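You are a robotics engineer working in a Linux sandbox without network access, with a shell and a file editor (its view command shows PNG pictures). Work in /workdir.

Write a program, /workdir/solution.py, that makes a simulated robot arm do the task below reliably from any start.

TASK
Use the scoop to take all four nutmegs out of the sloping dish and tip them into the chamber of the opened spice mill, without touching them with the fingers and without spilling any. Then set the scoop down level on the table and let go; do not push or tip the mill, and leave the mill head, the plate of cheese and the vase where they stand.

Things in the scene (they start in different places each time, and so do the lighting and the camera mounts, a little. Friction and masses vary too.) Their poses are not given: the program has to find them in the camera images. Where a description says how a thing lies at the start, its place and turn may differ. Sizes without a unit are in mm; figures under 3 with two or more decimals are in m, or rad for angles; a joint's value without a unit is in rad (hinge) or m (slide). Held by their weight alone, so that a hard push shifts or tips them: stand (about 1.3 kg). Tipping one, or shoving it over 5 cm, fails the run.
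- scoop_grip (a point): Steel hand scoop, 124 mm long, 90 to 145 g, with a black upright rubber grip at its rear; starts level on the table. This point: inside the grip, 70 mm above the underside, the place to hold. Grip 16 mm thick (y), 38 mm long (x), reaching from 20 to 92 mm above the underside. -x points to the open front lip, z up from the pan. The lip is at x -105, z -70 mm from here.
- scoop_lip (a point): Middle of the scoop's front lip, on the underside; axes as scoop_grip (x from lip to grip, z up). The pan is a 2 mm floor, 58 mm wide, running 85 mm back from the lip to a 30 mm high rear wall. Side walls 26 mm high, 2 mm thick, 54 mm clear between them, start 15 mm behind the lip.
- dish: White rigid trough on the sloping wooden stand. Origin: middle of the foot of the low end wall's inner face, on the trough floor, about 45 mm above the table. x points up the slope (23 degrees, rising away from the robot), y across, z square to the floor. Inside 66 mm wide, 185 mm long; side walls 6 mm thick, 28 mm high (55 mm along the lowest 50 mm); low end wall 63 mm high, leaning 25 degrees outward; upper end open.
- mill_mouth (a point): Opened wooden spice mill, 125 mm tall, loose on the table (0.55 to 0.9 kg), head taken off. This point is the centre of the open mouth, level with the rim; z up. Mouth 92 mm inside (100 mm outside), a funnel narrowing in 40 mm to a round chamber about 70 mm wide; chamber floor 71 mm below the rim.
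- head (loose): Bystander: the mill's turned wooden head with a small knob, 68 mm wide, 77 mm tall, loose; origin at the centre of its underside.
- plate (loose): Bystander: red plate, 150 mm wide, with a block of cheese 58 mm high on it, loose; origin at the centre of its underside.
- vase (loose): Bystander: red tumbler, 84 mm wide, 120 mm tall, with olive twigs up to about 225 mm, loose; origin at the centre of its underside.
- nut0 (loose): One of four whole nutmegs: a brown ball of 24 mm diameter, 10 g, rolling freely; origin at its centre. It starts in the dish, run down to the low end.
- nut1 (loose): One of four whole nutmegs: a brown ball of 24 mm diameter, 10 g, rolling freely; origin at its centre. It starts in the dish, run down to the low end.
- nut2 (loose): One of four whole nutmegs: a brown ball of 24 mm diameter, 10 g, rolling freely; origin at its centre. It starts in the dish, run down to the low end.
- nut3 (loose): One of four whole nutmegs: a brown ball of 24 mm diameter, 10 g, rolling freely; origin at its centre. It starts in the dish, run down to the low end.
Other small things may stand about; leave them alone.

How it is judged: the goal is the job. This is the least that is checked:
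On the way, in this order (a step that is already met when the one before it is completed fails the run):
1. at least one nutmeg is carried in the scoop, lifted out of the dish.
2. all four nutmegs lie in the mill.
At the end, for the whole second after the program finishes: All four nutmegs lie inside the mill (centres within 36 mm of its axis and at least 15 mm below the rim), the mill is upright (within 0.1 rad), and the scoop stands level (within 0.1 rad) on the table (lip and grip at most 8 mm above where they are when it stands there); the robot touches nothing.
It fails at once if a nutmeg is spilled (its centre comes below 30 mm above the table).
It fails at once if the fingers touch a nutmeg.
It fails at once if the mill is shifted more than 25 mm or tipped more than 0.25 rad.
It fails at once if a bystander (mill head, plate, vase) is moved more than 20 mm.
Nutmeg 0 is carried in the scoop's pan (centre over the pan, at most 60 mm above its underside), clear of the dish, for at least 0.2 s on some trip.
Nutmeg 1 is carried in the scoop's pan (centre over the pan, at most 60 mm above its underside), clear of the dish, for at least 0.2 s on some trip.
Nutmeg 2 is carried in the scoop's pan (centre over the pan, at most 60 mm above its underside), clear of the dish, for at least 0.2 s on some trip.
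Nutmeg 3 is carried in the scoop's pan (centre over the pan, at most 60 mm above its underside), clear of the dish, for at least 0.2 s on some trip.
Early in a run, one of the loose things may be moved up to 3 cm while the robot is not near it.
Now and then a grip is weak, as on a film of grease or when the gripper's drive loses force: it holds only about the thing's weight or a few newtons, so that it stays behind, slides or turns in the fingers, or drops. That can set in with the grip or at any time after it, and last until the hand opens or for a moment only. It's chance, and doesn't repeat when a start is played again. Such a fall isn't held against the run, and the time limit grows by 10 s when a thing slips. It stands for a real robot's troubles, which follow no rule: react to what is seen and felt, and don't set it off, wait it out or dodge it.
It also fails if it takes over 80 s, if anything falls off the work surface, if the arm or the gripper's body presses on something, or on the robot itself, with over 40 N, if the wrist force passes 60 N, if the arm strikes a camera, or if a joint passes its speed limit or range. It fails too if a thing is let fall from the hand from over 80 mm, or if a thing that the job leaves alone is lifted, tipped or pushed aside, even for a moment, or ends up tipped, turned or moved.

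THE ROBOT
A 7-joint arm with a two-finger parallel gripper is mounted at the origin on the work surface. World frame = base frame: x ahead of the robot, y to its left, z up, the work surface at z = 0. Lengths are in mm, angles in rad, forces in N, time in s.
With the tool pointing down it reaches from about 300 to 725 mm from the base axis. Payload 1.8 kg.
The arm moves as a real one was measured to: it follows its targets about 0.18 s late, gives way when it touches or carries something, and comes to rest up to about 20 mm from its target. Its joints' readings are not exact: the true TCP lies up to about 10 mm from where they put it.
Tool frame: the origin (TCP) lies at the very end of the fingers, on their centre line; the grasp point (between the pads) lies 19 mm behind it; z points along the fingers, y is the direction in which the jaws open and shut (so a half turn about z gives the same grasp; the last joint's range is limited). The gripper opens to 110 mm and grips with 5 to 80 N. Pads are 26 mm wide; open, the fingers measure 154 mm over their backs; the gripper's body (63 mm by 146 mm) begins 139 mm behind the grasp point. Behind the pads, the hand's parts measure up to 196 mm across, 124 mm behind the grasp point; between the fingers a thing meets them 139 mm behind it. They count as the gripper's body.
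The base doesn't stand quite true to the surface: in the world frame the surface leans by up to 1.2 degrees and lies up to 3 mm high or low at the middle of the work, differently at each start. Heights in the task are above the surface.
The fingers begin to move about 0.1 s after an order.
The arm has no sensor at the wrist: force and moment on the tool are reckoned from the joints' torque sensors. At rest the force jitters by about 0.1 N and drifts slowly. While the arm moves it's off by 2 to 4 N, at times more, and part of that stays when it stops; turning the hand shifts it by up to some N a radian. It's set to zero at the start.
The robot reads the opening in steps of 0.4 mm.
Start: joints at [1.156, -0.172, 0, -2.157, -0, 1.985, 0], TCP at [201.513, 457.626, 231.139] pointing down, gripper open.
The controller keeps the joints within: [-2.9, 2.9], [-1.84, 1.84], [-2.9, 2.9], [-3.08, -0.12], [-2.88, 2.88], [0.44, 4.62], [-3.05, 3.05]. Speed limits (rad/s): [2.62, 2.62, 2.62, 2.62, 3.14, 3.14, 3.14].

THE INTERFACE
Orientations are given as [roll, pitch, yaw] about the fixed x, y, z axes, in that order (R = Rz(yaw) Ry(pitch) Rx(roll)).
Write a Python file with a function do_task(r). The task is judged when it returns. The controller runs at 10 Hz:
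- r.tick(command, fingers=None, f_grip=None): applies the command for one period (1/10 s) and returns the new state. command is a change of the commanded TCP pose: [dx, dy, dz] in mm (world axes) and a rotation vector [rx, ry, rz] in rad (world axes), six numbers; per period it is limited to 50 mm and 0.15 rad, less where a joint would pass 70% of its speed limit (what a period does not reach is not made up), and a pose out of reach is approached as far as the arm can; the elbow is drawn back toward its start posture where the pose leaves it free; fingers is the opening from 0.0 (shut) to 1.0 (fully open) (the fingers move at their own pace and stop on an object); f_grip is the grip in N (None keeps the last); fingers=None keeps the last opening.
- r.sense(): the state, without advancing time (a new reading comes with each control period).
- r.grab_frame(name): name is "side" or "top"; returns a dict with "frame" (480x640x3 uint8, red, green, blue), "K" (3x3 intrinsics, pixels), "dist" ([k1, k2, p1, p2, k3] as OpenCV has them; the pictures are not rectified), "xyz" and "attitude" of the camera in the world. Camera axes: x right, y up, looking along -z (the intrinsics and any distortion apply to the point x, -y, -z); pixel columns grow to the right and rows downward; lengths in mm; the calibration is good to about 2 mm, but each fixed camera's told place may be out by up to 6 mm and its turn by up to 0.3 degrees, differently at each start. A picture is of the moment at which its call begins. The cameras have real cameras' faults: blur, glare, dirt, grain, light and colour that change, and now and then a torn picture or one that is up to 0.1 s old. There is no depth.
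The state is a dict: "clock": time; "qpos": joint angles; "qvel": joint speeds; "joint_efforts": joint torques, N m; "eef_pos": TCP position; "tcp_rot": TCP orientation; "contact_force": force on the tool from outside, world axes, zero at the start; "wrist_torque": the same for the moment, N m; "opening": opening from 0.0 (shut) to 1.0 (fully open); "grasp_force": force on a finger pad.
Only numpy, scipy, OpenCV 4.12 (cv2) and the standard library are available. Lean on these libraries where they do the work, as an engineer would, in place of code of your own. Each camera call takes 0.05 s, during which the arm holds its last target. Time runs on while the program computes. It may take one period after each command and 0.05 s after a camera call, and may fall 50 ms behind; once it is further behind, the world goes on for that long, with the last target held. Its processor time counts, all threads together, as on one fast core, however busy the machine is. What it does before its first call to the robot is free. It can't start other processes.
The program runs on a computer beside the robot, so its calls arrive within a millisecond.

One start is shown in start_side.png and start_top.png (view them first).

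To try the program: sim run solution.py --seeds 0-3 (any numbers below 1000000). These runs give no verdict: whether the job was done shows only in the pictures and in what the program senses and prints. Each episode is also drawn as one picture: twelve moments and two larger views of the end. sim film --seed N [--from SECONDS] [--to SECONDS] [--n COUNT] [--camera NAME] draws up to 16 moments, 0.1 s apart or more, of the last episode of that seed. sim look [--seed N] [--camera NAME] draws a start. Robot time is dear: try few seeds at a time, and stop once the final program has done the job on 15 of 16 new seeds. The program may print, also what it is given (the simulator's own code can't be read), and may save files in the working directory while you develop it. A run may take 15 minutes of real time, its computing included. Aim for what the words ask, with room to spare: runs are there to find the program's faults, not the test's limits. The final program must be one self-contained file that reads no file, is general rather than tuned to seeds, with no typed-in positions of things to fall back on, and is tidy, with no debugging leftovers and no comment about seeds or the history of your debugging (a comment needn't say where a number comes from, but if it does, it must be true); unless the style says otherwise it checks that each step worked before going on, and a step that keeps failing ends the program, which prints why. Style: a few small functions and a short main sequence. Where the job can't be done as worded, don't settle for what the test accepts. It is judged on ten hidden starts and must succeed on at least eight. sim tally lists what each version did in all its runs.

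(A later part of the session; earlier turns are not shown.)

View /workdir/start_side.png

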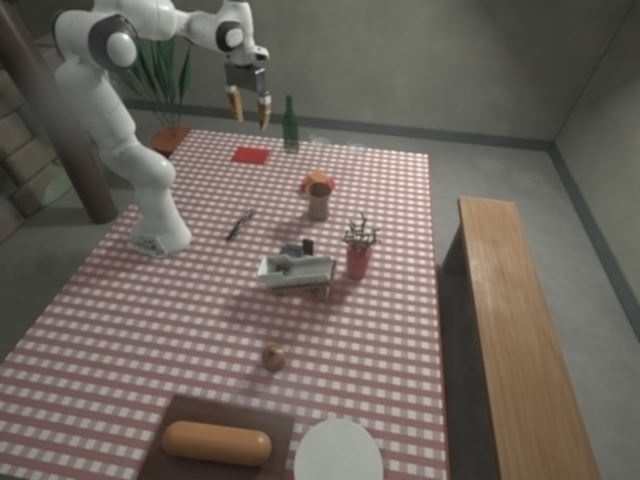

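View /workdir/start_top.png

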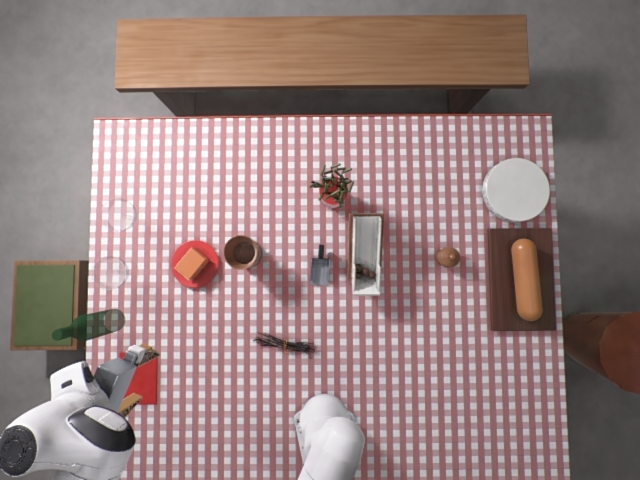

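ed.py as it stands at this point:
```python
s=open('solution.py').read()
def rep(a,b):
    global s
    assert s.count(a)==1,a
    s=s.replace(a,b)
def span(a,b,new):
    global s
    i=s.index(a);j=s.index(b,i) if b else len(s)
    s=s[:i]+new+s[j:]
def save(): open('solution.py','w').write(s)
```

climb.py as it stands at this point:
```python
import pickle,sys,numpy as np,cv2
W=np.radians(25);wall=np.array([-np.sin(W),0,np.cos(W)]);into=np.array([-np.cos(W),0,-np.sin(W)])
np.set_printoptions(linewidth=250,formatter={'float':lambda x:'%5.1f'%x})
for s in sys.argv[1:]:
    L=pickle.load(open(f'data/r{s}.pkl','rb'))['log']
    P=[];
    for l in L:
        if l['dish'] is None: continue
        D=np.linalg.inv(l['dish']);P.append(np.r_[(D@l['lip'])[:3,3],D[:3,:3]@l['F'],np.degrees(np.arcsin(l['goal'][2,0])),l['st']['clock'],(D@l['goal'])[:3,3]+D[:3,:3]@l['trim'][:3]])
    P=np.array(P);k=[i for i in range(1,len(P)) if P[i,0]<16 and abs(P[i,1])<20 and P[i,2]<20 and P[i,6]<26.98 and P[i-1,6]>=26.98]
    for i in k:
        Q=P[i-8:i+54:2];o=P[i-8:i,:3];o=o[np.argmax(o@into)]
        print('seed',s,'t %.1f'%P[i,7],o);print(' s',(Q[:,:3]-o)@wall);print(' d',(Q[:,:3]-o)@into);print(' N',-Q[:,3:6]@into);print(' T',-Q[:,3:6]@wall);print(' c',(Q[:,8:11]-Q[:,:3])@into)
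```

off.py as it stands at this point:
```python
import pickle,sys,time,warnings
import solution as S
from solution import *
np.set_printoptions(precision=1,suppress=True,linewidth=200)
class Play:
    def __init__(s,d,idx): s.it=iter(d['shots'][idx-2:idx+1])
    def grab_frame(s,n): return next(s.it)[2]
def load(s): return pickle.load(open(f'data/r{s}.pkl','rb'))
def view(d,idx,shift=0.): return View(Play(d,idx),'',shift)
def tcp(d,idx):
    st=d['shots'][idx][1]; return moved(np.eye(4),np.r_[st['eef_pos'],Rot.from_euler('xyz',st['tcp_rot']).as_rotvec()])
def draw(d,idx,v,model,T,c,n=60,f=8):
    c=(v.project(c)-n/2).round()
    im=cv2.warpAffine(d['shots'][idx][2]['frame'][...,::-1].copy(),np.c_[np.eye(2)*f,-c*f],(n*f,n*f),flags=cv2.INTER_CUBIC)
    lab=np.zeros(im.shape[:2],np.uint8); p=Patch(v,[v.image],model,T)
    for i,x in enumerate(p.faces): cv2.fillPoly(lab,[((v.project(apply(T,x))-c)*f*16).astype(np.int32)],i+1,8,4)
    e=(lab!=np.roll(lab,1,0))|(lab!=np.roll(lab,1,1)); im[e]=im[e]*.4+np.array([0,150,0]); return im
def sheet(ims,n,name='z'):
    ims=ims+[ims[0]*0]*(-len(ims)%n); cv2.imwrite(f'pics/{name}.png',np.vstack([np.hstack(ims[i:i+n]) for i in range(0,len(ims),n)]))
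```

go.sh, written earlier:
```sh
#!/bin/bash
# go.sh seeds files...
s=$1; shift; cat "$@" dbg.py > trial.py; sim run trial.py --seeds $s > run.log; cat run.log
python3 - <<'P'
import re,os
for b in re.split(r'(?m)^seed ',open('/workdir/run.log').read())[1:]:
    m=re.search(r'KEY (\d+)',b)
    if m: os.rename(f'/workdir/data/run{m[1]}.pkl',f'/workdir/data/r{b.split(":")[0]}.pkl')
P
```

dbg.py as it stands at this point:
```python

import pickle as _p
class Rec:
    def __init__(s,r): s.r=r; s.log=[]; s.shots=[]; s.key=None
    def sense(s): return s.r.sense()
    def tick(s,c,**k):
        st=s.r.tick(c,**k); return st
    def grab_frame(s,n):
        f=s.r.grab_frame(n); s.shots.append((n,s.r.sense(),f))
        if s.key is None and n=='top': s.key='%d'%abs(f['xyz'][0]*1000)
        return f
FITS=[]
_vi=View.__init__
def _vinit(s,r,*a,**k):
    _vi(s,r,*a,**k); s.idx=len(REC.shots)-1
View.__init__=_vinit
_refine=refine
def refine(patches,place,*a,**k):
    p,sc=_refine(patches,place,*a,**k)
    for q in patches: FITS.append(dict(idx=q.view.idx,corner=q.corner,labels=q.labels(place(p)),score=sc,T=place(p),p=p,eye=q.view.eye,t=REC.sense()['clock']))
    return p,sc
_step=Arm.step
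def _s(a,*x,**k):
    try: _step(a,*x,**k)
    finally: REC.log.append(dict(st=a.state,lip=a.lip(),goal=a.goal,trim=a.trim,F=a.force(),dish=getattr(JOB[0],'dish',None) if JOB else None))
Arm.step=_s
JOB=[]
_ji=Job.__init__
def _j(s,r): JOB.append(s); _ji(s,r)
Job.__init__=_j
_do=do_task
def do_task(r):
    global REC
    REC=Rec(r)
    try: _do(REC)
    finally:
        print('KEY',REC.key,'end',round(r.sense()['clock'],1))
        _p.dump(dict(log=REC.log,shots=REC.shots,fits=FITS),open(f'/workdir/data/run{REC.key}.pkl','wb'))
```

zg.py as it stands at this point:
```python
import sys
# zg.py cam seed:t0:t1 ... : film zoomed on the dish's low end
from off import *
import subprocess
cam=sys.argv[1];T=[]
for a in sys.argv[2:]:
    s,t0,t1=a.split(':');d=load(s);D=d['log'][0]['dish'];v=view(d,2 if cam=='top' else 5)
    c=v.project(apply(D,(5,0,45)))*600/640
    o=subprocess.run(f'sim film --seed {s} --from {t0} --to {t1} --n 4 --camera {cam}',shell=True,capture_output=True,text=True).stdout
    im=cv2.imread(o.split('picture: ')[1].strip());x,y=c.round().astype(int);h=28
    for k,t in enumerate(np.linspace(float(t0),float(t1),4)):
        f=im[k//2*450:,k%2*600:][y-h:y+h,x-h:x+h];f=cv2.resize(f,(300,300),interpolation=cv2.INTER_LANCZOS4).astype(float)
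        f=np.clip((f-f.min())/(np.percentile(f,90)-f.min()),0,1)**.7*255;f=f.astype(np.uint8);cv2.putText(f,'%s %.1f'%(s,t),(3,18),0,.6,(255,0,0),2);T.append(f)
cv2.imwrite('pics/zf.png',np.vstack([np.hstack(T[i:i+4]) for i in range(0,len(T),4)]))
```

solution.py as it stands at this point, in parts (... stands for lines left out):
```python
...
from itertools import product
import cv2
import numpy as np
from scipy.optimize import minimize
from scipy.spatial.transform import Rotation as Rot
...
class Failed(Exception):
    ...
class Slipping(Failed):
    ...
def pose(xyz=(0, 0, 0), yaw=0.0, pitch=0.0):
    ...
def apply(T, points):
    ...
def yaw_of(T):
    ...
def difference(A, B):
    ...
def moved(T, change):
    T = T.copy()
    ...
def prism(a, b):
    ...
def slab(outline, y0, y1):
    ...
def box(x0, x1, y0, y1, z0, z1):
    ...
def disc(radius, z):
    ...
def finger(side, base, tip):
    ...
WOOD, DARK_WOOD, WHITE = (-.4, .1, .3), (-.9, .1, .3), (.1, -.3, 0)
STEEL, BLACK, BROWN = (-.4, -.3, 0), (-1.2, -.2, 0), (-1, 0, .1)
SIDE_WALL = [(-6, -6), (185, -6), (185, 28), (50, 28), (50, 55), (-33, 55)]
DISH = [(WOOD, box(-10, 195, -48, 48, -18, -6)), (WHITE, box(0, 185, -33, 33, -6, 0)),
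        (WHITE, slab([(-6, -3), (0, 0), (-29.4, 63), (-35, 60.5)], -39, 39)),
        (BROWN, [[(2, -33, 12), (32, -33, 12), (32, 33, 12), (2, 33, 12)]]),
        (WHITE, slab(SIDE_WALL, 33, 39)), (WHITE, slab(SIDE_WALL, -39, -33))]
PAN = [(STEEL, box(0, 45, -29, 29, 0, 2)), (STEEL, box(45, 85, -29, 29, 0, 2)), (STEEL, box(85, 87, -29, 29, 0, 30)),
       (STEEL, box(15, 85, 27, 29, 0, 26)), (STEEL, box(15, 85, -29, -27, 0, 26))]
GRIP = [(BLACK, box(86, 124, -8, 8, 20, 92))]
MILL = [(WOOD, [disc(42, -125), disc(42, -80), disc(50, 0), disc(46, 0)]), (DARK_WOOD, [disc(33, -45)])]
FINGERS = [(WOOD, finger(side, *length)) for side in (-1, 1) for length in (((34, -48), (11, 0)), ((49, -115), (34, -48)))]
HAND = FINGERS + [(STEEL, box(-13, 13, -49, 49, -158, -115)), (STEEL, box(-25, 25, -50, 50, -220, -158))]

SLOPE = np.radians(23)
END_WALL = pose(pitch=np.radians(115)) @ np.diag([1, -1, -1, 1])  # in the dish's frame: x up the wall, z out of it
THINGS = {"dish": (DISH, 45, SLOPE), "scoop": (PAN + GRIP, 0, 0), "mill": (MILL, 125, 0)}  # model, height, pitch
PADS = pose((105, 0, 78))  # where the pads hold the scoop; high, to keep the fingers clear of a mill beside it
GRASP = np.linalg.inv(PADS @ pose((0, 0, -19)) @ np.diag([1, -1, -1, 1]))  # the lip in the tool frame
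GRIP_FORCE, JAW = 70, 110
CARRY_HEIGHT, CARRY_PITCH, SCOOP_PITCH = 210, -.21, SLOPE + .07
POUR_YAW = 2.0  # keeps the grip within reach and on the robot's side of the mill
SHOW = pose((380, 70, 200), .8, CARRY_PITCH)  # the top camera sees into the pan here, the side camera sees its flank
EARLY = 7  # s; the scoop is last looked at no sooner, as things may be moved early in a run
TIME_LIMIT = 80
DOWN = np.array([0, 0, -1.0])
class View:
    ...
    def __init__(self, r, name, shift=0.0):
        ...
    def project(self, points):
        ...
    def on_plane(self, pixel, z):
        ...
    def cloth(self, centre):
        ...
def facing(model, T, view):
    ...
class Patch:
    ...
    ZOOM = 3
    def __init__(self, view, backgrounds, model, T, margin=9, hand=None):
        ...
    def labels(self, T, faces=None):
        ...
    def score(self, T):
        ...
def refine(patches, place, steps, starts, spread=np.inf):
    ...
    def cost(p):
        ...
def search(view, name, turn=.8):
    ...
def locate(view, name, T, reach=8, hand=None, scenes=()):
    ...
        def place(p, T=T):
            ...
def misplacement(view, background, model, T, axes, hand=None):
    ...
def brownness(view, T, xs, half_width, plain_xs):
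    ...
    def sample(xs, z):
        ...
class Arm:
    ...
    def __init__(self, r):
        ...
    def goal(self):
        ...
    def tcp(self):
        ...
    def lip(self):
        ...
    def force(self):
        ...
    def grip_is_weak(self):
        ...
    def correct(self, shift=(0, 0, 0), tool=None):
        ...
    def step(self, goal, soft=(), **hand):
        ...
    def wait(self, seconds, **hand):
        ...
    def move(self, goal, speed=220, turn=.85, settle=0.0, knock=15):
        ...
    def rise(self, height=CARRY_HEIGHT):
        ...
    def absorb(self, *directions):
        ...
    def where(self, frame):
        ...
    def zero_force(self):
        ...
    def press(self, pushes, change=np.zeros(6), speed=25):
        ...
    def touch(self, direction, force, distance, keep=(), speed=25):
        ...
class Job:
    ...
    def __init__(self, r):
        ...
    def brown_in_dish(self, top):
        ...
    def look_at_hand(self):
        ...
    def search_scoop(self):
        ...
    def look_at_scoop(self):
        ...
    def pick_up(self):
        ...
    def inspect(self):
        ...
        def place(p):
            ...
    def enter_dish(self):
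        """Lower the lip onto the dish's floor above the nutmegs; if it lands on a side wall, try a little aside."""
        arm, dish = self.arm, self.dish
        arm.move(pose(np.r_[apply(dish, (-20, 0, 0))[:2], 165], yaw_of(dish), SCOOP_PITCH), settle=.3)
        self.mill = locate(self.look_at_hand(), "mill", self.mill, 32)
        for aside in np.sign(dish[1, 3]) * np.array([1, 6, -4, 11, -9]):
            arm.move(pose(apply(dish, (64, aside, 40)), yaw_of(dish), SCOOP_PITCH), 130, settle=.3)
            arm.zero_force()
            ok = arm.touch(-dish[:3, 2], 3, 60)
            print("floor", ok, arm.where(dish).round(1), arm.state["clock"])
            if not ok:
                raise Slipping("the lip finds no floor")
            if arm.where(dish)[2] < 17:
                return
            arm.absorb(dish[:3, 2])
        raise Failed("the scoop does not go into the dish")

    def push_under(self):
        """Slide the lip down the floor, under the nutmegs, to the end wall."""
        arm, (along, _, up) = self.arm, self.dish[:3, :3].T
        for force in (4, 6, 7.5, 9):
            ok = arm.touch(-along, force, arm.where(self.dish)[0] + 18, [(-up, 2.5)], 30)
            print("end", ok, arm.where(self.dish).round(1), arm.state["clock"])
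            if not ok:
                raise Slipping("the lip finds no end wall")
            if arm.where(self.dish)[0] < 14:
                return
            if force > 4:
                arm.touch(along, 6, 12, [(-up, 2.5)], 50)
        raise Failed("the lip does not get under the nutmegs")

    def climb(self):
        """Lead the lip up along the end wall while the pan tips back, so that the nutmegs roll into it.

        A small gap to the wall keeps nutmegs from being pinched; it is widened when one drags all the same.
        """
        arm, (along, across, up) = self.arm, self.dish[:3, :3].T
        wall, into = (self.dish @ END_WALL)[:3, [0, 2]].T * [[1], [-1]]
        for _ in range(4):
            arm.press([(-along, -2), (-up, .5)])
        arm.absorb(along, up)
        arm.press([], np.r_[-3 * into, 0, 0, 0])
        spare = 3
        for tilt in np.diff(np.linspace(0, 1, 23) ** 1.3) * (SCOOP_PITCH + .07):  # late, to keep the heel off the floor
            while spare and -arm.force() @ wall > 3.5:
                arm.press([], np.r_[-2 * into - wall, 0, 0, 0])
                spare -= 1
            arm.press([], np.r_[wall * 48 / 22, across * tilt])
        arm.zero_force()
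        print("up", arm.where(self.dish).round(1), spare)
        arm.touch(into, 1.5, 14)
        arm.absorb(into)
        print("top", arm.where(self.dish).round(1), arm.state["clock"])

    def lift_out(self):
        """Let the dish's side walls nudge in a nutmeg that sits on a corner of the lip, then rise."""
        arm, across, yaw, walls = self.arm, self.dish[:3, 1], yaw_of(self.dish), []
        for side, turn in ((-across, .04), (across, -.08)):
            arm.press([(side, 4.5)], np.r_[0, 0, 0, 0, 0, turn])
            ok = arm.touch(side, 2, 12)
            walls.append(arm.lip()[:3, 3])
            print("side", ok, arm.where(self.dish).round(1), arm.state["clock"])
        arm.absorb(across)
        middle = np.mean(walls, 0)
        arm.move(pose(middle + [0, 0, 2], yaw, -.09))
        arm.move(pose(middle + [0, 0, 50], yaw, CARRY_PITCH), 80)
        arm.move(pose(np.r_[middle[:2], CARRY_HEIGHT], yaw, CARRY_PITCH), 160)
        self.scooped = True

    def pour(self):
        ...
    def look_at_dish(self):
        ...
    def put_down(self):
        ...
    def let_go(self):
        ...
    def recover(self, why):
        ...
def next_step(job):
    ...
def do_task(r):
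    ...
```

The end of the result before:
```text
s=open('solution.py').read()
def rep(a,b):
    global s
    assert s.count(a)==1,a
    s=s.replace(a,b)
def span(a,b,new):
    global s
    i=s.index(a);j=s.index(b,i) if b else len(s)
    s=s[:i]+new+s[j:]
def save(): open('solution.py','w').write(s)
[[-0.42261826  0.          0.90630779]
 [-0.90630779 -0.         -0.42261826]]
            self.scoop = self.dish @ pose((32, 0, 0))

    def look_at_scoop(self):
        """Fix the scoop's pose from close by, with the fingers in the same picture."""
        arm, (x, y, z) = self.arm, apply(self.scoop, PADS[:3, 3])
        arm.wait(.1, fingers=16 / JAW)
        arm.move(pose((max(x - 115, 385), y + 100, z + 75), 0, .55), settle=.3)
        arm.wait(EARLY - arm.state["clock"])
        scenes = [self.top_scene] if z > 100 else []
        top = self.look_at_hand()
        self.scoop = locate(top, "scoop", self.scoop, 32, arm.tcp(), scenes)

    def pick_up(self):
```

```bash
cd /workdir && python3 - <<'E'
from ed import *
rep('''pose(pitch=np.radians(115)) @ np.diag([1, -1, -1, 1])  # in the dish's frame: x up the wall, z out of it''','''pose(pitch=np.radians(115))  # in the dish's frame: x up the wall, z into it''')
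rep('''        arm, (along, across, up) = self.arm, self.dish[:3, :3].T
        wall, into = (self.dish @ END_WALL)[:3, [0, 2]].T * [[1], [-1]]
''','''        arm, (along, across, up) = self.arm, self.dish[:3, :3].T
        wall, _, into = (self.dish @ END_WALL)[:3, :3].T
''')
save()
E
for s in 4 6 8 9; do ./go.sh $s solution.py | grep -v -e misplaced -e locate -e "lip " -e drawn; done; python3 climb.py 4 6 8 9; python3 chk.py 4 6 8 9
```

```text
seed 4: ran (52.63 s, 0.83 s of it while the program computed)
  peaks (forces smoothed over 0.04 s; joint_speed as a share of its limit): {'wrist_N': 4.78, 'joint_speed': 0.52}
  printed:
    slack 141.0679086485572
    hold [ 1.   10.66  0.12] 0.175 69.70183242472558
    pan 0.19 13.55
    floor True [61.   1.6 -1.7] 19.95
    end True [-0.3 -0.8 -0.2] 23.45
    up [-15.1  -0.9  41.4] 3
    top [-16.7  -0.8  41. ] 27.15
    side True [-19.7  -8.3  45.5] 28.75
    side False [-19.5   4.2  44.6] 30.75
    hold [2.66 3.49 0.06] 0.169 69.84215321666852
    pan 1.1 34.35
    dish 0.14 0.32
    hold [0.03 7.03 0.12] 0.168 70.00000518752131
    pan 0.18 43.6917
    down 0.6994838093279085
    KEY 444035 end 51.3
1 run
seed 6: stopped at 80.00 s: out of time (80.0 s, 1.23 s of it while the program computed)
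  peaks (forces smoothed over 0.04 s; joint_speed as a share of its limit): {'wrist_N': 14.08, 'joint_speed': 0.56}
  printed:
    slack 12.305847683149068
    hold [-9.    8.96  0.16] 0.169 69.46091250265451
    pan 0.19 13.6917
    floor True [65.4 -1.6 32.7] 19.85
    floor True [64.5  5.1 -7.1] 22.55
    end True [33.9  6.2 -6.9] 25.05
    end True [33.7  6.1 -6.9] 25.45
    end True [32.7  5.3 -5.2] 28.85
    end True [31.7  5.4 -4.5] 32.85
    dish 1.04 0.34
    hold [-7.57 10.13 -0.03] 0.156 69.98358853343856
    pan 0.09 40.0667
    floor True [64.1  1.1 -8. ] 46.55
    end True [36.   1.2 -7.5] 48.95
    end True [35.6  1.1 -7.8] 49.55
    end True [35.4  0.9 -6.7] 53.15
    end True [34.8  1.5 -6.3] 56.95
    dish 0.89 0.34
    hold [-6.06 12.06 -0.08] 0.166 69.98748141752458
    pan 0.2 64.075
    The scoop has shifted in the fingers; gripping it anew.
    down -3.5302969474423094
    slack 47.74450898125835
    hold [-7.58 11.64  0.1 ] 0.157 69.98321052277589
    pan 0.17 78.4167
    Exception ignored in: <_io.TextIOWrapper mode='rw' encoding='UTF-8'>
    Traceback (most recent call last):
    BrokenPipeError: [Errno 32] Broken pipe
1 run
seed 8: ran (55.21 s, 0.91 s of it while the program computed)
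  peaks (forces smoothed over 0.04 s; joint_speed as a share of its limit): {'wrist_N': 7.74, 'joint_speed': 0.48}
  printed:
    slack 163.1137590183101
    hold [-3.29  4.88  0.06] 0.178 69.96931994488477
    pan 0.11 14.1167
    floor True [62.8  0.6 -0.3] 20.1667
    end True [23.3  1.7  0.7] 22.7667
    end True [-4.7  1.6  2.2] 24.4667
    up [-13.3   1.8  42.4] 0
    top [-24.9   0.2  43. ] 29.0667
    side True [-24.   -5.1  41.8] 30.4667
    side True [-24.7   1.7  42. ] 32.3667
    hold [-2.84  2.41  0.02] 0.16 69.99936836407869
    pan 0.96 35.6667
    dish 0.1 0.33
    hold [-4.42  3.02  0.08] 0.175 70.00000605414243
    pan 0.09 45.525
    down -0.8790965893864495
    KEY 468824 end 53.9
1 run
seed 9: ran (53.02 s, 0.82 s of it while the program computed)
  peaks (forces smoothed over 0.04 s; joint_speed as a share of its limit): {'wrist_N': 6.58, 'joint_speed': 0.54}
  printed:
    slack 105.63099185138051
    hold [-2.17  6.94  0.07] 0.162 69.9686892209138
    pan 0.04 13.5167
    floor True [63.9 -0.6  2.1] 19.7083
    end True [-0.   0.2  3.1] 24.3083
    up [-14.   -0.1  42.7] 3
    top [-21.6  -0.3  47. ] 28.3083
    side True [-21.5  -2.1  46.9] 29.1083
    side True [-20.2   8.3  44.5] 31.8083
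    hold [-3.46  0.4   0.04] 0.161 69.99961073412123
    pan 0.75 35.7083
    dish 0.08 0.24
    hold [-3.5   3.83  0.1 ] 0.162 70.00005419104127
    pan 0.05 44.175
    down 0.5690493327856956
    KEY 455467 end 51.7
1 run
seed 4 t 24.1 [ -0.4  -0.8  -0.1]
 s [ -0.5  -0.1   0.0  -0.0   0.2   2.2   7.5  14.7  16.8  17.6  23.4  30.3  33.7  36.1  40.3  45.1  43.8  43.8  43.8  43.8  45.2  47.6  50.6  52.0  50.8  49.3  49.3  49.6  49.4  48.5  48.5]
 d [ -0.3  -0.1  -0.0  -0.1  -0.3  -1.2  -1.6  -1.4  -2.0  -1.7  -1.9  -3.3  -3.0  -1.4  -2.3  -4.2  -4.2  -3.3  -3.3  -3.1  -1.1   0.0  -0.2  -0.4  -0.3  -0.5  -1.0  -1.8  -1.8  -2.6  -2.6]
 N [  3.4   4.3   4.1   3.4   1.8   1.3  -0.8  -0.1  -0.8  -0.3  -0.9  -0.4   0.6   2.0   0.2   1.1   0.6  -0.2  -0.0   1.2   1.8   1.9   0.6   0.3  -0.3  -0.9  -0.7  -0.8  -1.0  -0.8  -1.2]
 T [ -1.3   0.5   1.6   1.5  -0.7  -0.6  -0.1  -0.1  -0.6  -0.9  -1.2  -0.9  -0.5  -1.0  -0.9  -0.4  -1.7  -0.1  -0.1  -0.6   0.8   1.5   0.5   1.0   0.6   1.2   1.0   0.5   0.3   0.6   1.2]
 c [  7.0   9.8   4.4   8.5  -3.4  -3.2  -3.6  -4.6  -4.9  -5.8  -6.3  -5.5  -5.6  -7.4  -7.5  -5.7  -5.0  -2.6   1.2   4.5   3.8   1.4   0.3  -0.8  -2.0  -3.0  -3.5  -3.6  -3.9  -3.5  -3.5]
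seed 6 t 26.7 [  6.1   4.5  -0.9]
 s [ -0.2   0.0   0.0   0.0   0.0   0.8   4.9  13.7  16.4  16.8  20.4  27.2  32.8  36.0  40.0  43.4  46.9  50.3  52.2  52.9  53.4  64.9  68.2  67.7  66.8  63.5  63.2  62.8  62.5  61.8  61.7]
 d [ -0.2  -0.1   0.0  -0.0  -0.1   0.1   0.2   0.3   0.4   0.8   2.7   7.6  11.3  11.7  10.8   9.3   7.6   5.7   4.3   4.1   4.1  11.9  15.2  15.3  15.7  16.2  16.2  16.2  16.2  16.3  16.1]
 N [  3.4   4.1   4.8   4.5   4.0   3.3   2.2   1.7   1.7   0.1  -0.6  -0.6  -0.3  -0.6  -0.2   0.6   2.9   4.5   4.0   2.9   1.8  -1.1  -0.3  -0.0   1.6   1.8   0.6   0.8   0.5   0.6  -0.7]
 T [ -0.7   0.4  -0.0   0.1   0.4   1.6   2.3   3.1   4.3   4.4   5.8   6.1   6.6   5.8   5.2   4.1   3.9   3.1   2.5   4.3   1.9   0.9   1.8   0.5  -1.0  -2.0  -2.5  -3.6  -3.9  -4.1  -3.1]
 c [  8.7  11.5  11.7   9.2   7.2   5.2   4.2   4.0   4.6   4.4   4.7   2.1   0.9   3.0   6.5  10.1  13.4  14.9  14.4  13.2  12.5   5.3   2.6   3.3   3.2   2.3   1.8   1.5   1.3   0.4  -1.9]
seed 8 t 25.1 [ -4.7   1.5   2.1]
 s [  0.0   0.1  -0.0  -0.2  -1.4  -1.1   2.7   5.4   5.5   7.8  11.8  17.3  26.4  31.0  32.0  35.9  40.2  42.1  40.5  41.3  41.3  42.7  46.8  48.9  45.6  45.2  45.0  44.9  44.8  44.6  44.2]
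 d [ -0.1  -0.0  -0.0  -0.1  -0.5  -0.3  -0.5  -0.6  -1.0  -3.1  -6.9 -10.2  -9.1  -7.9  -8.0  -8.6  -9.3  -9.2  -8.7  -8.5  -8.5  -6.6  -2.5   0.9   1.0   1.0   0.9   0.8   0.8   0.7   0.7]
 N [  4.3   5.2   5.5   4.8   3.6   2.9   0.1  -0.8  -1.6  -2.2  -1.4   0.0   0.8   1.4   0.7   2.3   2.3   2.7   0.5   0.2   0.1   0.6   0.3   1.3   2.6   3.1   2.8   3.4   3.4   3.0   3.0]
 T [  3.4   3.2   2.8   1.8  -0.2   1.7   4.0   5.0   5.1   4.5   5.8   5.4  -0.5  -1.2  -1.8  -0.4   0.0  -1.1   0.2  -0.4  -0.3   0.3   0.1  -0.7  -0.9  -0.3   0.3   0.3   0.5  -0.7  -0.1]
 c [ 10.8  14.8   9.6  20.9   1.9   1.1  -0.1  -5.2  -7.9  -8.3  -6.8  -4.2  -4.6  -6.1  -6.7  -6.6  -6.0  -6.1  -4.7  -1.7   1.8   3.4   2.7   3.0  16.3   5.1   5.2   5.4   5.5   5.8   5.9]
seed 9 t 24.9 [ -0.0   0.2   3.1]
 s [ -0.2   0.0  -0.0  -0.1  -0.1   1.4   4.6  12.3  17.6  20.2  24.0  28.9  33.2  36.9  40.2  44.8  41.8  43.8  44.0  44.3  47.5  48.9  48.8  48.8  48.8  48.8  48.9  49.0  49.0  49.0  49.0]
 d [ -0.2  -0.0  -0.0  -0.1  -0.4  -0.5  -0.8  -0.9  -0.4  -0.4  -0.5  -1.5  -2.4  -2.2  -2.5  -3.0  -4.0  -2.6  -2.5  -2.1   0.9   1.0   1.0   1.0   1.0   0.9   1.1   1.2   1.2   1.2   1.1]
 N [  3.6   4.3   4.0   3.7   1.4   0.0  -0.3  -0.6   0.5  -1.7  -1.2  -0.8  -0.9  -0.9  -1.1   0.9  -1.2   0.3   0.6   0.8   0.1   2.1   3.3   2.7   2.8   2.9   3.5   4.3   4.7   4.2   4.1]
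 T [  0.3   1.0   1.1   0.7   1.2   2.3   1.7   1.8   1.5   1.3   1.1   0.4   1.3   0.4   0.6   0.1  -0.2   1.2   2.0   1.9   1.1   1.1   1.1   1.5   1.9   2.2   2.6   2.7   2.5   1.9   2.1]
 c [ 10.3  13.1   7.7  20.6   0.4  -0.1  -1.2  -2.4  -4.0  -5.5  -6.8  -7.1  -6.8  -7.5  -7.6  -7.3  -6.1  -3.9  -0.9   1.7   1.9  16.8   4.7   4.7   4.7   4.8   4.6   4.4   4.3   4.3   4.2]
4 dish low [1.5 1.5] high [0. 0.] mill [-0.   0.1]
6 dish low [-16.1   2.9] high [-14.6   0.7] mill [ 0. -0.]
8 dish low [ 0.  -0.7] high [-0.7  0. ] mill [-0.  0.]
9 dish low [0. 0.] high [0. 0.] mill [0.3 1.4]
```

```bash
cd /workdir && sed -i 's/apply(D,(5,0,45))/apply(D,(40,0,35))/; s/h=28/h=36/' zg.py && python3 zg.py side 6:19.8:24.9 6:25.4:32.8 6:46.5:56.9; python3 - <<'E'
s=open('dbg.py').read()
s=s.replace("st=s.r.tick(c,**k); return st","""st=s.r.tick(c,**k)
        if st['clock']>79.3 and not getattr(s,'done',0):
            s.done=1; print('KEY',s.key,flush=True); _p.dump(dict(log=s.log,shots=s.shots,fits=FITS),open(f'/workdir/data/run{s.key}.pkl','wb'))
        return st""")
open('dbg.py','w').write(s)
E
```

View /workdir/pics/zf.png

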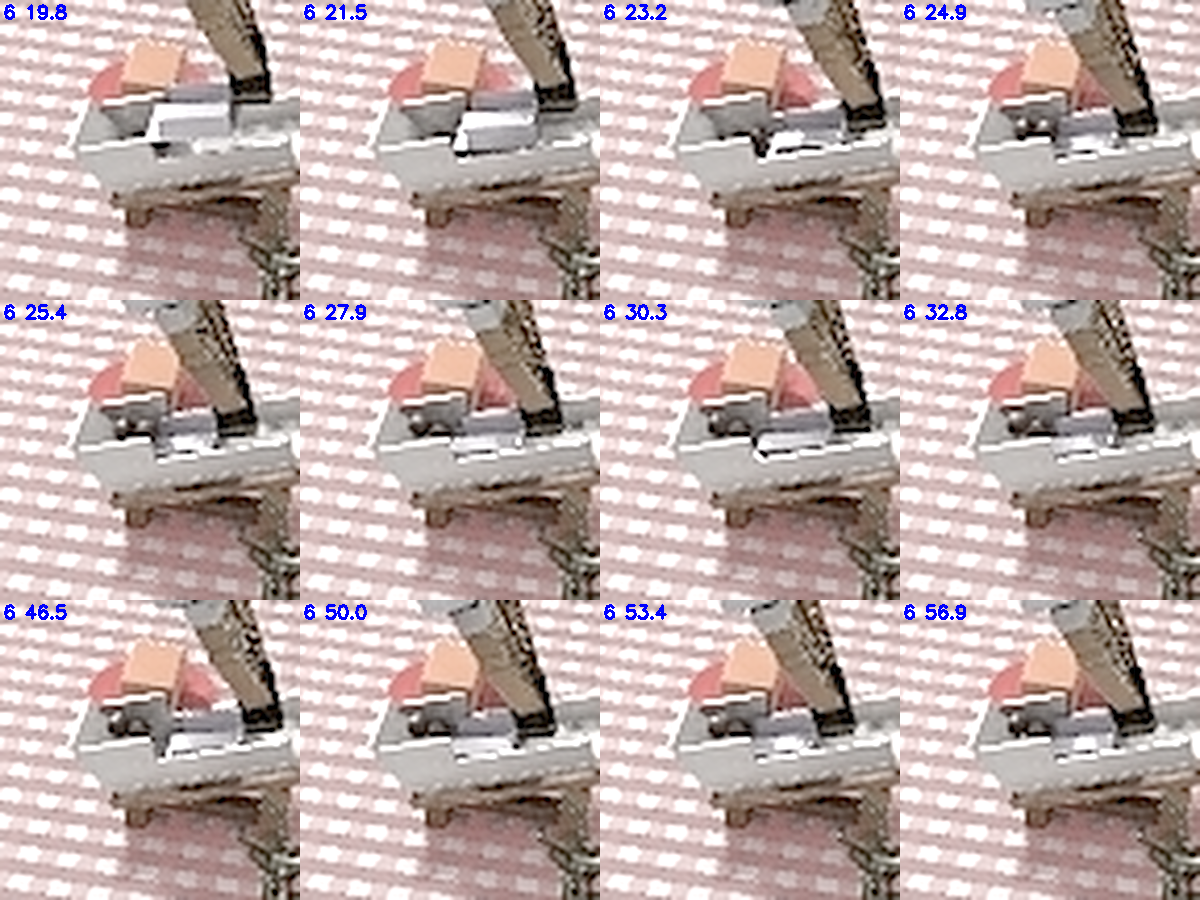

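```bash
cd /workdir && python3 - <<'E'
from ed import *
rep("(64, aside, 40)","(70, aside, 45)")
rep("GRIP_FORCE, JAW = 70, 110","GRIP_FORCE, JAW = 80, 110")
span("    def push_under","    def climb",'''    def push_under(self):
        """Slide the lip down the floor, under the nutmegs, to the end wall."""
        arm, (along, across, up) = self.arm, self.dish[:3, :3].T
        for force in (4, 6, 7, 8):
            if force > 6:  # the pan may be riding on its heel: back off and lower the lip
                arm.touch(along, 6, 8, [(-up, 2.5)], 50)
                for _ in range(3):
                    arm.press([(-up, 2.5)], np.r_[0, 0, 0, -.02 * across])
            ok = arm.touch(-along, force, arm.where(self.dish)[0] + 18, [(-up, 2.5)], 30)
            print("end", ok, arm.where(self.dish).round(1), arm.state["clock"])
            if not ok:
                raise Slipping("the lip finds no end wall")
            if arm.where(self.dish)[0] < 14:
                return
        raise Failed("the lip does not get under the nutmegs")

''')
rep("arm.touch(into, 1.5, 14)\n        arm.absorb(into)\n","arm.touch(into, 2, 14)\n")
rep('''self.dish[:3, 1], yaw_of(self.dish), []
''','''self.dish[:3, 1], yaw_of(self.dish), []
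        into = (self.dish @ END_WALL)[:3, 2]
''')
rep("[(side, 4.5)], np","[(side, 4.5), (into, 1)], np")
rep("arm.touch(side, 2, 12)","arm.touch(side, 2, 13, [(into, 1)])")
rep("arm.absorb(across)\n","arm.absorb(across, into)\n")
save()
E
./go.sh 6 solution.py | grep -v -e drawn; ./go.sh 10-14 solution.py | grep -v -e misplaced -e locate  -e drawn;  python3 chk.py 6 10 11 12 13 14
```

View /workdir/pics/z.png

```text
seed 6: ran (54.27 s, 0.97 s of it while the program computed)
  peaks (forces smoothed over 0.04 s; joint_speed as a share of its limit): {'wrist_N': 5.94, 'joint_speed': 0.56}
  printed:
    locate dish [509.8 242.7  45. ] -0.044 0.146
    misplaced [-9.5 -2. ] 0.15
    locate scoop [450.5 -60.7   0. ] -0.009 0.146
    slack 12.299914328897998
    misplaced [7.6 3.6] 0.187
    hold [-8.51 12.32  0.14] 0.16 79.43155683185978
       lip 3.8 -2.0
    misplaced [2.5 2.9] 0.123
    pan 0.17 13.65
    misplaced [-5.4 -1.1] 0.118
    locate mill [ 548.4 -163.2  125. ] 0.038 0.187
    floor True [70.6  1.3 29.4] 18.725
    floor True [68.8  5.7  1.9] 22.225
    end True [1.8 4.9 3.6] 26.525
    up [-7.3  4.5 44.9] 0
    top [-20.5   4.3  43.7] 31.125
    side True [-19.8   1.2  43.4] 32.025
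    side True [-20.7   7.8  43.7] 33.125
    misplaced [10.   5.8] 0.201
    hold [-8.81 11.37  0.1 ] 0.17 79.9914344296667
       lip -0.8 1.6
    misplaced [3.  0.8] 0.094
    pan 1.11 36.525
    dish 0.17 0.34
    misplaced [7.8 3.7] 0.199
    hold [-9.62 11.26  0.14] 0.156 79.99998370711182
       lip 1.9 -2.3
    misplaced [1.5 0.6] 0.122
    pan 0.14 45.2917
    down 0.940102926241714
    misplaced [-4.1 -3.5] 0.149
    locate scoop [451.1 -31.3   0. ] 0.032 0.138
    KEY 483099 end 52.9
1 run
seed 10: ran (52.93 s, 0.93 s of it while the program computed)
  peaks (forces smoothed over 0.04 s; joint_speed as a share of its limit): {'wrist_N': 5.3, 'joint_speed': 0.52}
  printed:
    slack 151.7505481002606
    hold [ 2.3  15.41  0.02] 0.15 79.87836743201115
       lip 3.8 13.5
    pan 0.06 13.3833
    floor True [70.3  0.9  2. ] 19.8333
    end True [-1.6 -0.1  3.6] 24.7333
    up [-16.6  -1.1  45.2] 3
    top [-17.5  -1.1  44.8] 28.3333
    side True [-24.   -5.9  48.9] 29.5333
    side True [-23.2   0.9  46.4] 30.9333
    hold [ 1.1  10.89 -0.04] 0.157 79.99981843153364
       lip -1.8 15.0
    pan 1.11 34.4333
    dish 0.05 0.34
    hold [0.7  5.02 0.02] 0.156 80.00007392935004
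       lip 2.6 2.5
    pan 0.07 43.9
    down -0.2854937314060706
    KEY 482189 end 51.5
seed 11: ran (70.96 s, 1.11 s of it while the program computed)
  peaks (forces smoothed over 0.04 s; joint_speed as a share of its limit): {'wrist_N': 5.81, 'joint_speed': 0.52}
  printed:
    slack 163.62498203656355
    hold [-1.76  5.9   0.18] 0.137 79.99993806568455
       lip 14.3 -12.0
    pan 0.0 13.6917
    The scoop has shifted in the fingers; gripping it anew.
    down 2.8504291337934973
    slack 163.95477915610275
    hold [-2.81 10.42  0.15] 0.133 79.90846348355262
       lip 10.2 -4.6
    pan 0.0 28.6333
    floor True [70.4 -0.6 24.4] 34.1083
    floor True [69.1  5.4 -2.1] 37.6083
    end True [ 0.   4.1 -2.2] 41.4083
    up [-15.5   3.1  40.1] 3
    top [-21.    3.1  39.2] 45.5083
    side True [-22.2  -1.6  42.8] 46.6083
    side True [-22.1  10.2  41.5] 48.5083
    hold [-0.54  7.08  0.03] 0.159 80.00029722210456
       lip 1.5 4.4
    pan 0.9 52.1083
    dish 0.18 0.07
    hold [-2.12 -0.46  0.05] 0.142 79.99969926138874
       lip 2.2 -6.0
    pan 0.0 61.675
    down -0.9656660579284164
    KEY 425320 end 69.6
seed 12: ran (54.7 s, 0.8 s of it while the program computed)
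  peaks (forces smoothed over 0.04 s; joint_speed as a share of its limit): {'wrist_N': 5.99, 'joint_speed': 0.42}
  printed:
    slack 89.7199340892866
    hold [0.27 7.89 0.03] 0.172 79.65044046984985
       lip 2.6 4.9
    pan 0.02 14.0667
    floor True [68.7  1.8  3.6] 20.2083
    end True [1.7 0.4 2. ] 25.8083
    up [-12.7   1.1  41.5] 3
    top [-21.3   1.7  44.1] 29.9083
    side True [-21.1  -5.3  44.5] 31.3083
    side True [-20.9   4.9  44.7] 33.1083
    hold [ 2.6   4.38 -0.02] 0.166 79.99923029608354
       lip 1.4 6.0
    pan 1.13 36.6083
    dish 0.02 0.29
    hold [2.5  4.96 0.03] 0.179 80.00004795641871
       lip 4.9 1.8
    pan 0.04 45.1583
    down -1.7999261835738025
    KEY 431369 end 53.4
seed 13: ran (53.59 s, 0.89 s of it while the program computed)
  peaks (forces smoothed over 0.04 s; joint_speed as a share of its limit): {'wrist_N': 7.6, 'joint_speed': 0.5}
  printed:
    slack 91.11898612533938
    hold [-4.21  6.08  0.04] 0.16 79.98829877371463
       lip -0.9 1.8
    pan 0.02 13.5667
    floor True [68.9 -0.7 -0.8] 19.825
    end True [29.1 -0.7  0.5] 23.325
    end True [ 2.8 -0.5  0.6] 25.025
    up [-11.6  -2.7  40.3] 3
    top [-21.6   0.1  44.8] 29.025
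    side True [-21.   -5.5  44.3] 30.325
    side True [-19.8   2.6  42.1] 32.325
    hold [2.16 5.72 0.03] 0.159 79.99999409821612
       lip 4.2 3.0
    pan 0.53 35.825
    dish 0.07 0.21
    hold [-0.27  2.91  0.01] 0.168 79.99991665259586
       lip 0.1 2.4
    pan 0.05 44.5833
    down -0.4436644455912173
    KEY 477121 end 52.2
seed 14: ran (52.35 s, 0.85 s of it while the program computed)
  peaks (forces smoothed over 0.04 s; joint_speed as a share of its limit): {'wrist_N': 6.63, 'joint_speed': 0.53}
  printed:
    slack 82.08942427595221
    hold [-5.67  6.76  0.13] 0.167 79.98319999290288
       lip 5.3 -6.2
    pan 0.02 13.4083
    floor True [69.3 -1.9  3. ] 19.65
    end True [ 1.9 -0.6  3.1] 24.55
    up [-5.9 -1.6 41.7] 0
    top [-20.2  -0.8  45.2] 29.05
    side True [-19.5  -2.5  44.8] 29.75
    side True [-18.4   6.8  43.4] 31.25
    hold [ 1.55 -5.    0.02] 0.166 79.99998311748641
       lip 3.3 -7.3
    pan 0.56 34.95
    dish 0.02 0.22
    hold [-0.07  3.37  0.1 ] 0.165 79.99998584422428
       lip 8.0 -6.4
    pan 0.02 43.5
    down 0.4155052352334181
    KEY 447778 end 51.0
5 run
6 dish low [0. 0.] high [0. 0.] mill [-0. -0.]
10 dish low [0.7 0. ] high [0. 0.] mill [0. 0.]
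11 dish low [2.2 2.9] high [-0.7  0. ] mill [0.1 0.1]
12 dish low [0.7 0. ] high [0. 0.] mill [ 0.1 -0. ]
13 dish low [ 0.  -0.7] high [0. 0.] mill [0.7 1.2]
14 dish low [0.  0.7] high [-0.7  0. ] mill [-0.8 -0.1]
```

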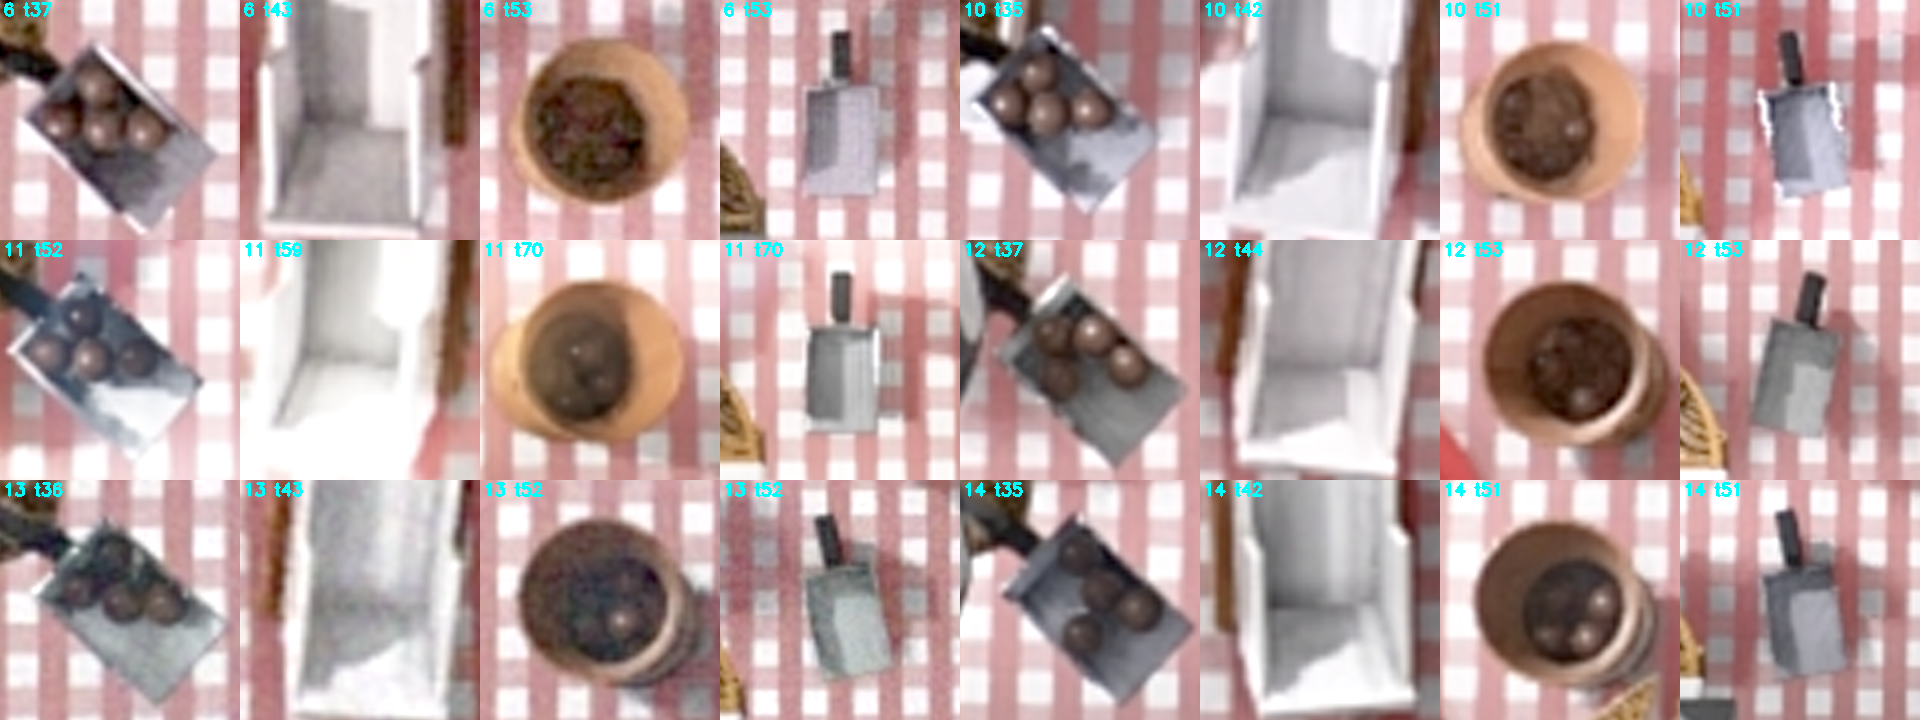

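```bash
cd /workdir && cat > br.py <<'E'
from off import *
import io,contextlib,glob
ims=[]
for s in sys.argv[1:]:
    d=load(s);D=d['log'][0]['dish']
    tops=[i for i in range(2,len(d['shots']),3) if d['shots'][i][0]=='top']
    vant=[i for i in tops if abs(tcp(d,i)[0,0])<.2]
    out=[]
    for i in [2]+vant[:1]:
        v=view(d,i);c=(v.project(apply(D,(40,0,10)))-35).round()
        im=cv2.warpAffine(d['shots'][i][2]['frame'][...,::-1].copy(),np.c_[np.eye(2)*3,-c*3],(210,210),flags=cv2.INTER_CUBIC);cv2.putText(im,s,(3,15),0,.55,(255,0,0),2);ims.append(im)
        red=brownness(v,D,(-12,40),21,(70,150))
        v.image=-v.image[...,[1,0,2]]*5;out+=[red,brownness(v,D,(-12,40),21,(70,150))]
    print(s,['%.2f'%o for o in out])
sheet(ims,8)
E
python3 br.py 0 1 2 3 4 5 6 7 8 9 10 11 12 13 14
```

View /workdir/pics/z.png

```text
0 ['0.17', '1.05', '0.02', '0.65']
1 ['0.24', '1.03', '0.01', '0.25']
2 ['0.30', '1.67', '0.02', '0.65']
3 ['0.35', '1.22', '0.01', '0.38']
4 ['0.32', '1.18', '0.05', '0.68']
5 ['0.19', '1.18', '0.03', '0.36']
6 ['0.34', '1.62', '0.06', '0.87']
7 ['0.32', '1.56', '0.00', '0.39']
8 ['0.33', '1.39', '0.03', '0.81']
9 ['0.24', '0.99', '0.02', '0.26']
10 ['0.34', '1.71', '0.02', '0.80']
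11 ['0.07', '0.60', '0.01', '0.29']
12 ['0.29', '1.06', '0.01', '0.28']
13 ['0.21', '1.23', '0.01', '0.41']
14 ['0.22', '1.20', '0.00', '0.53']
```

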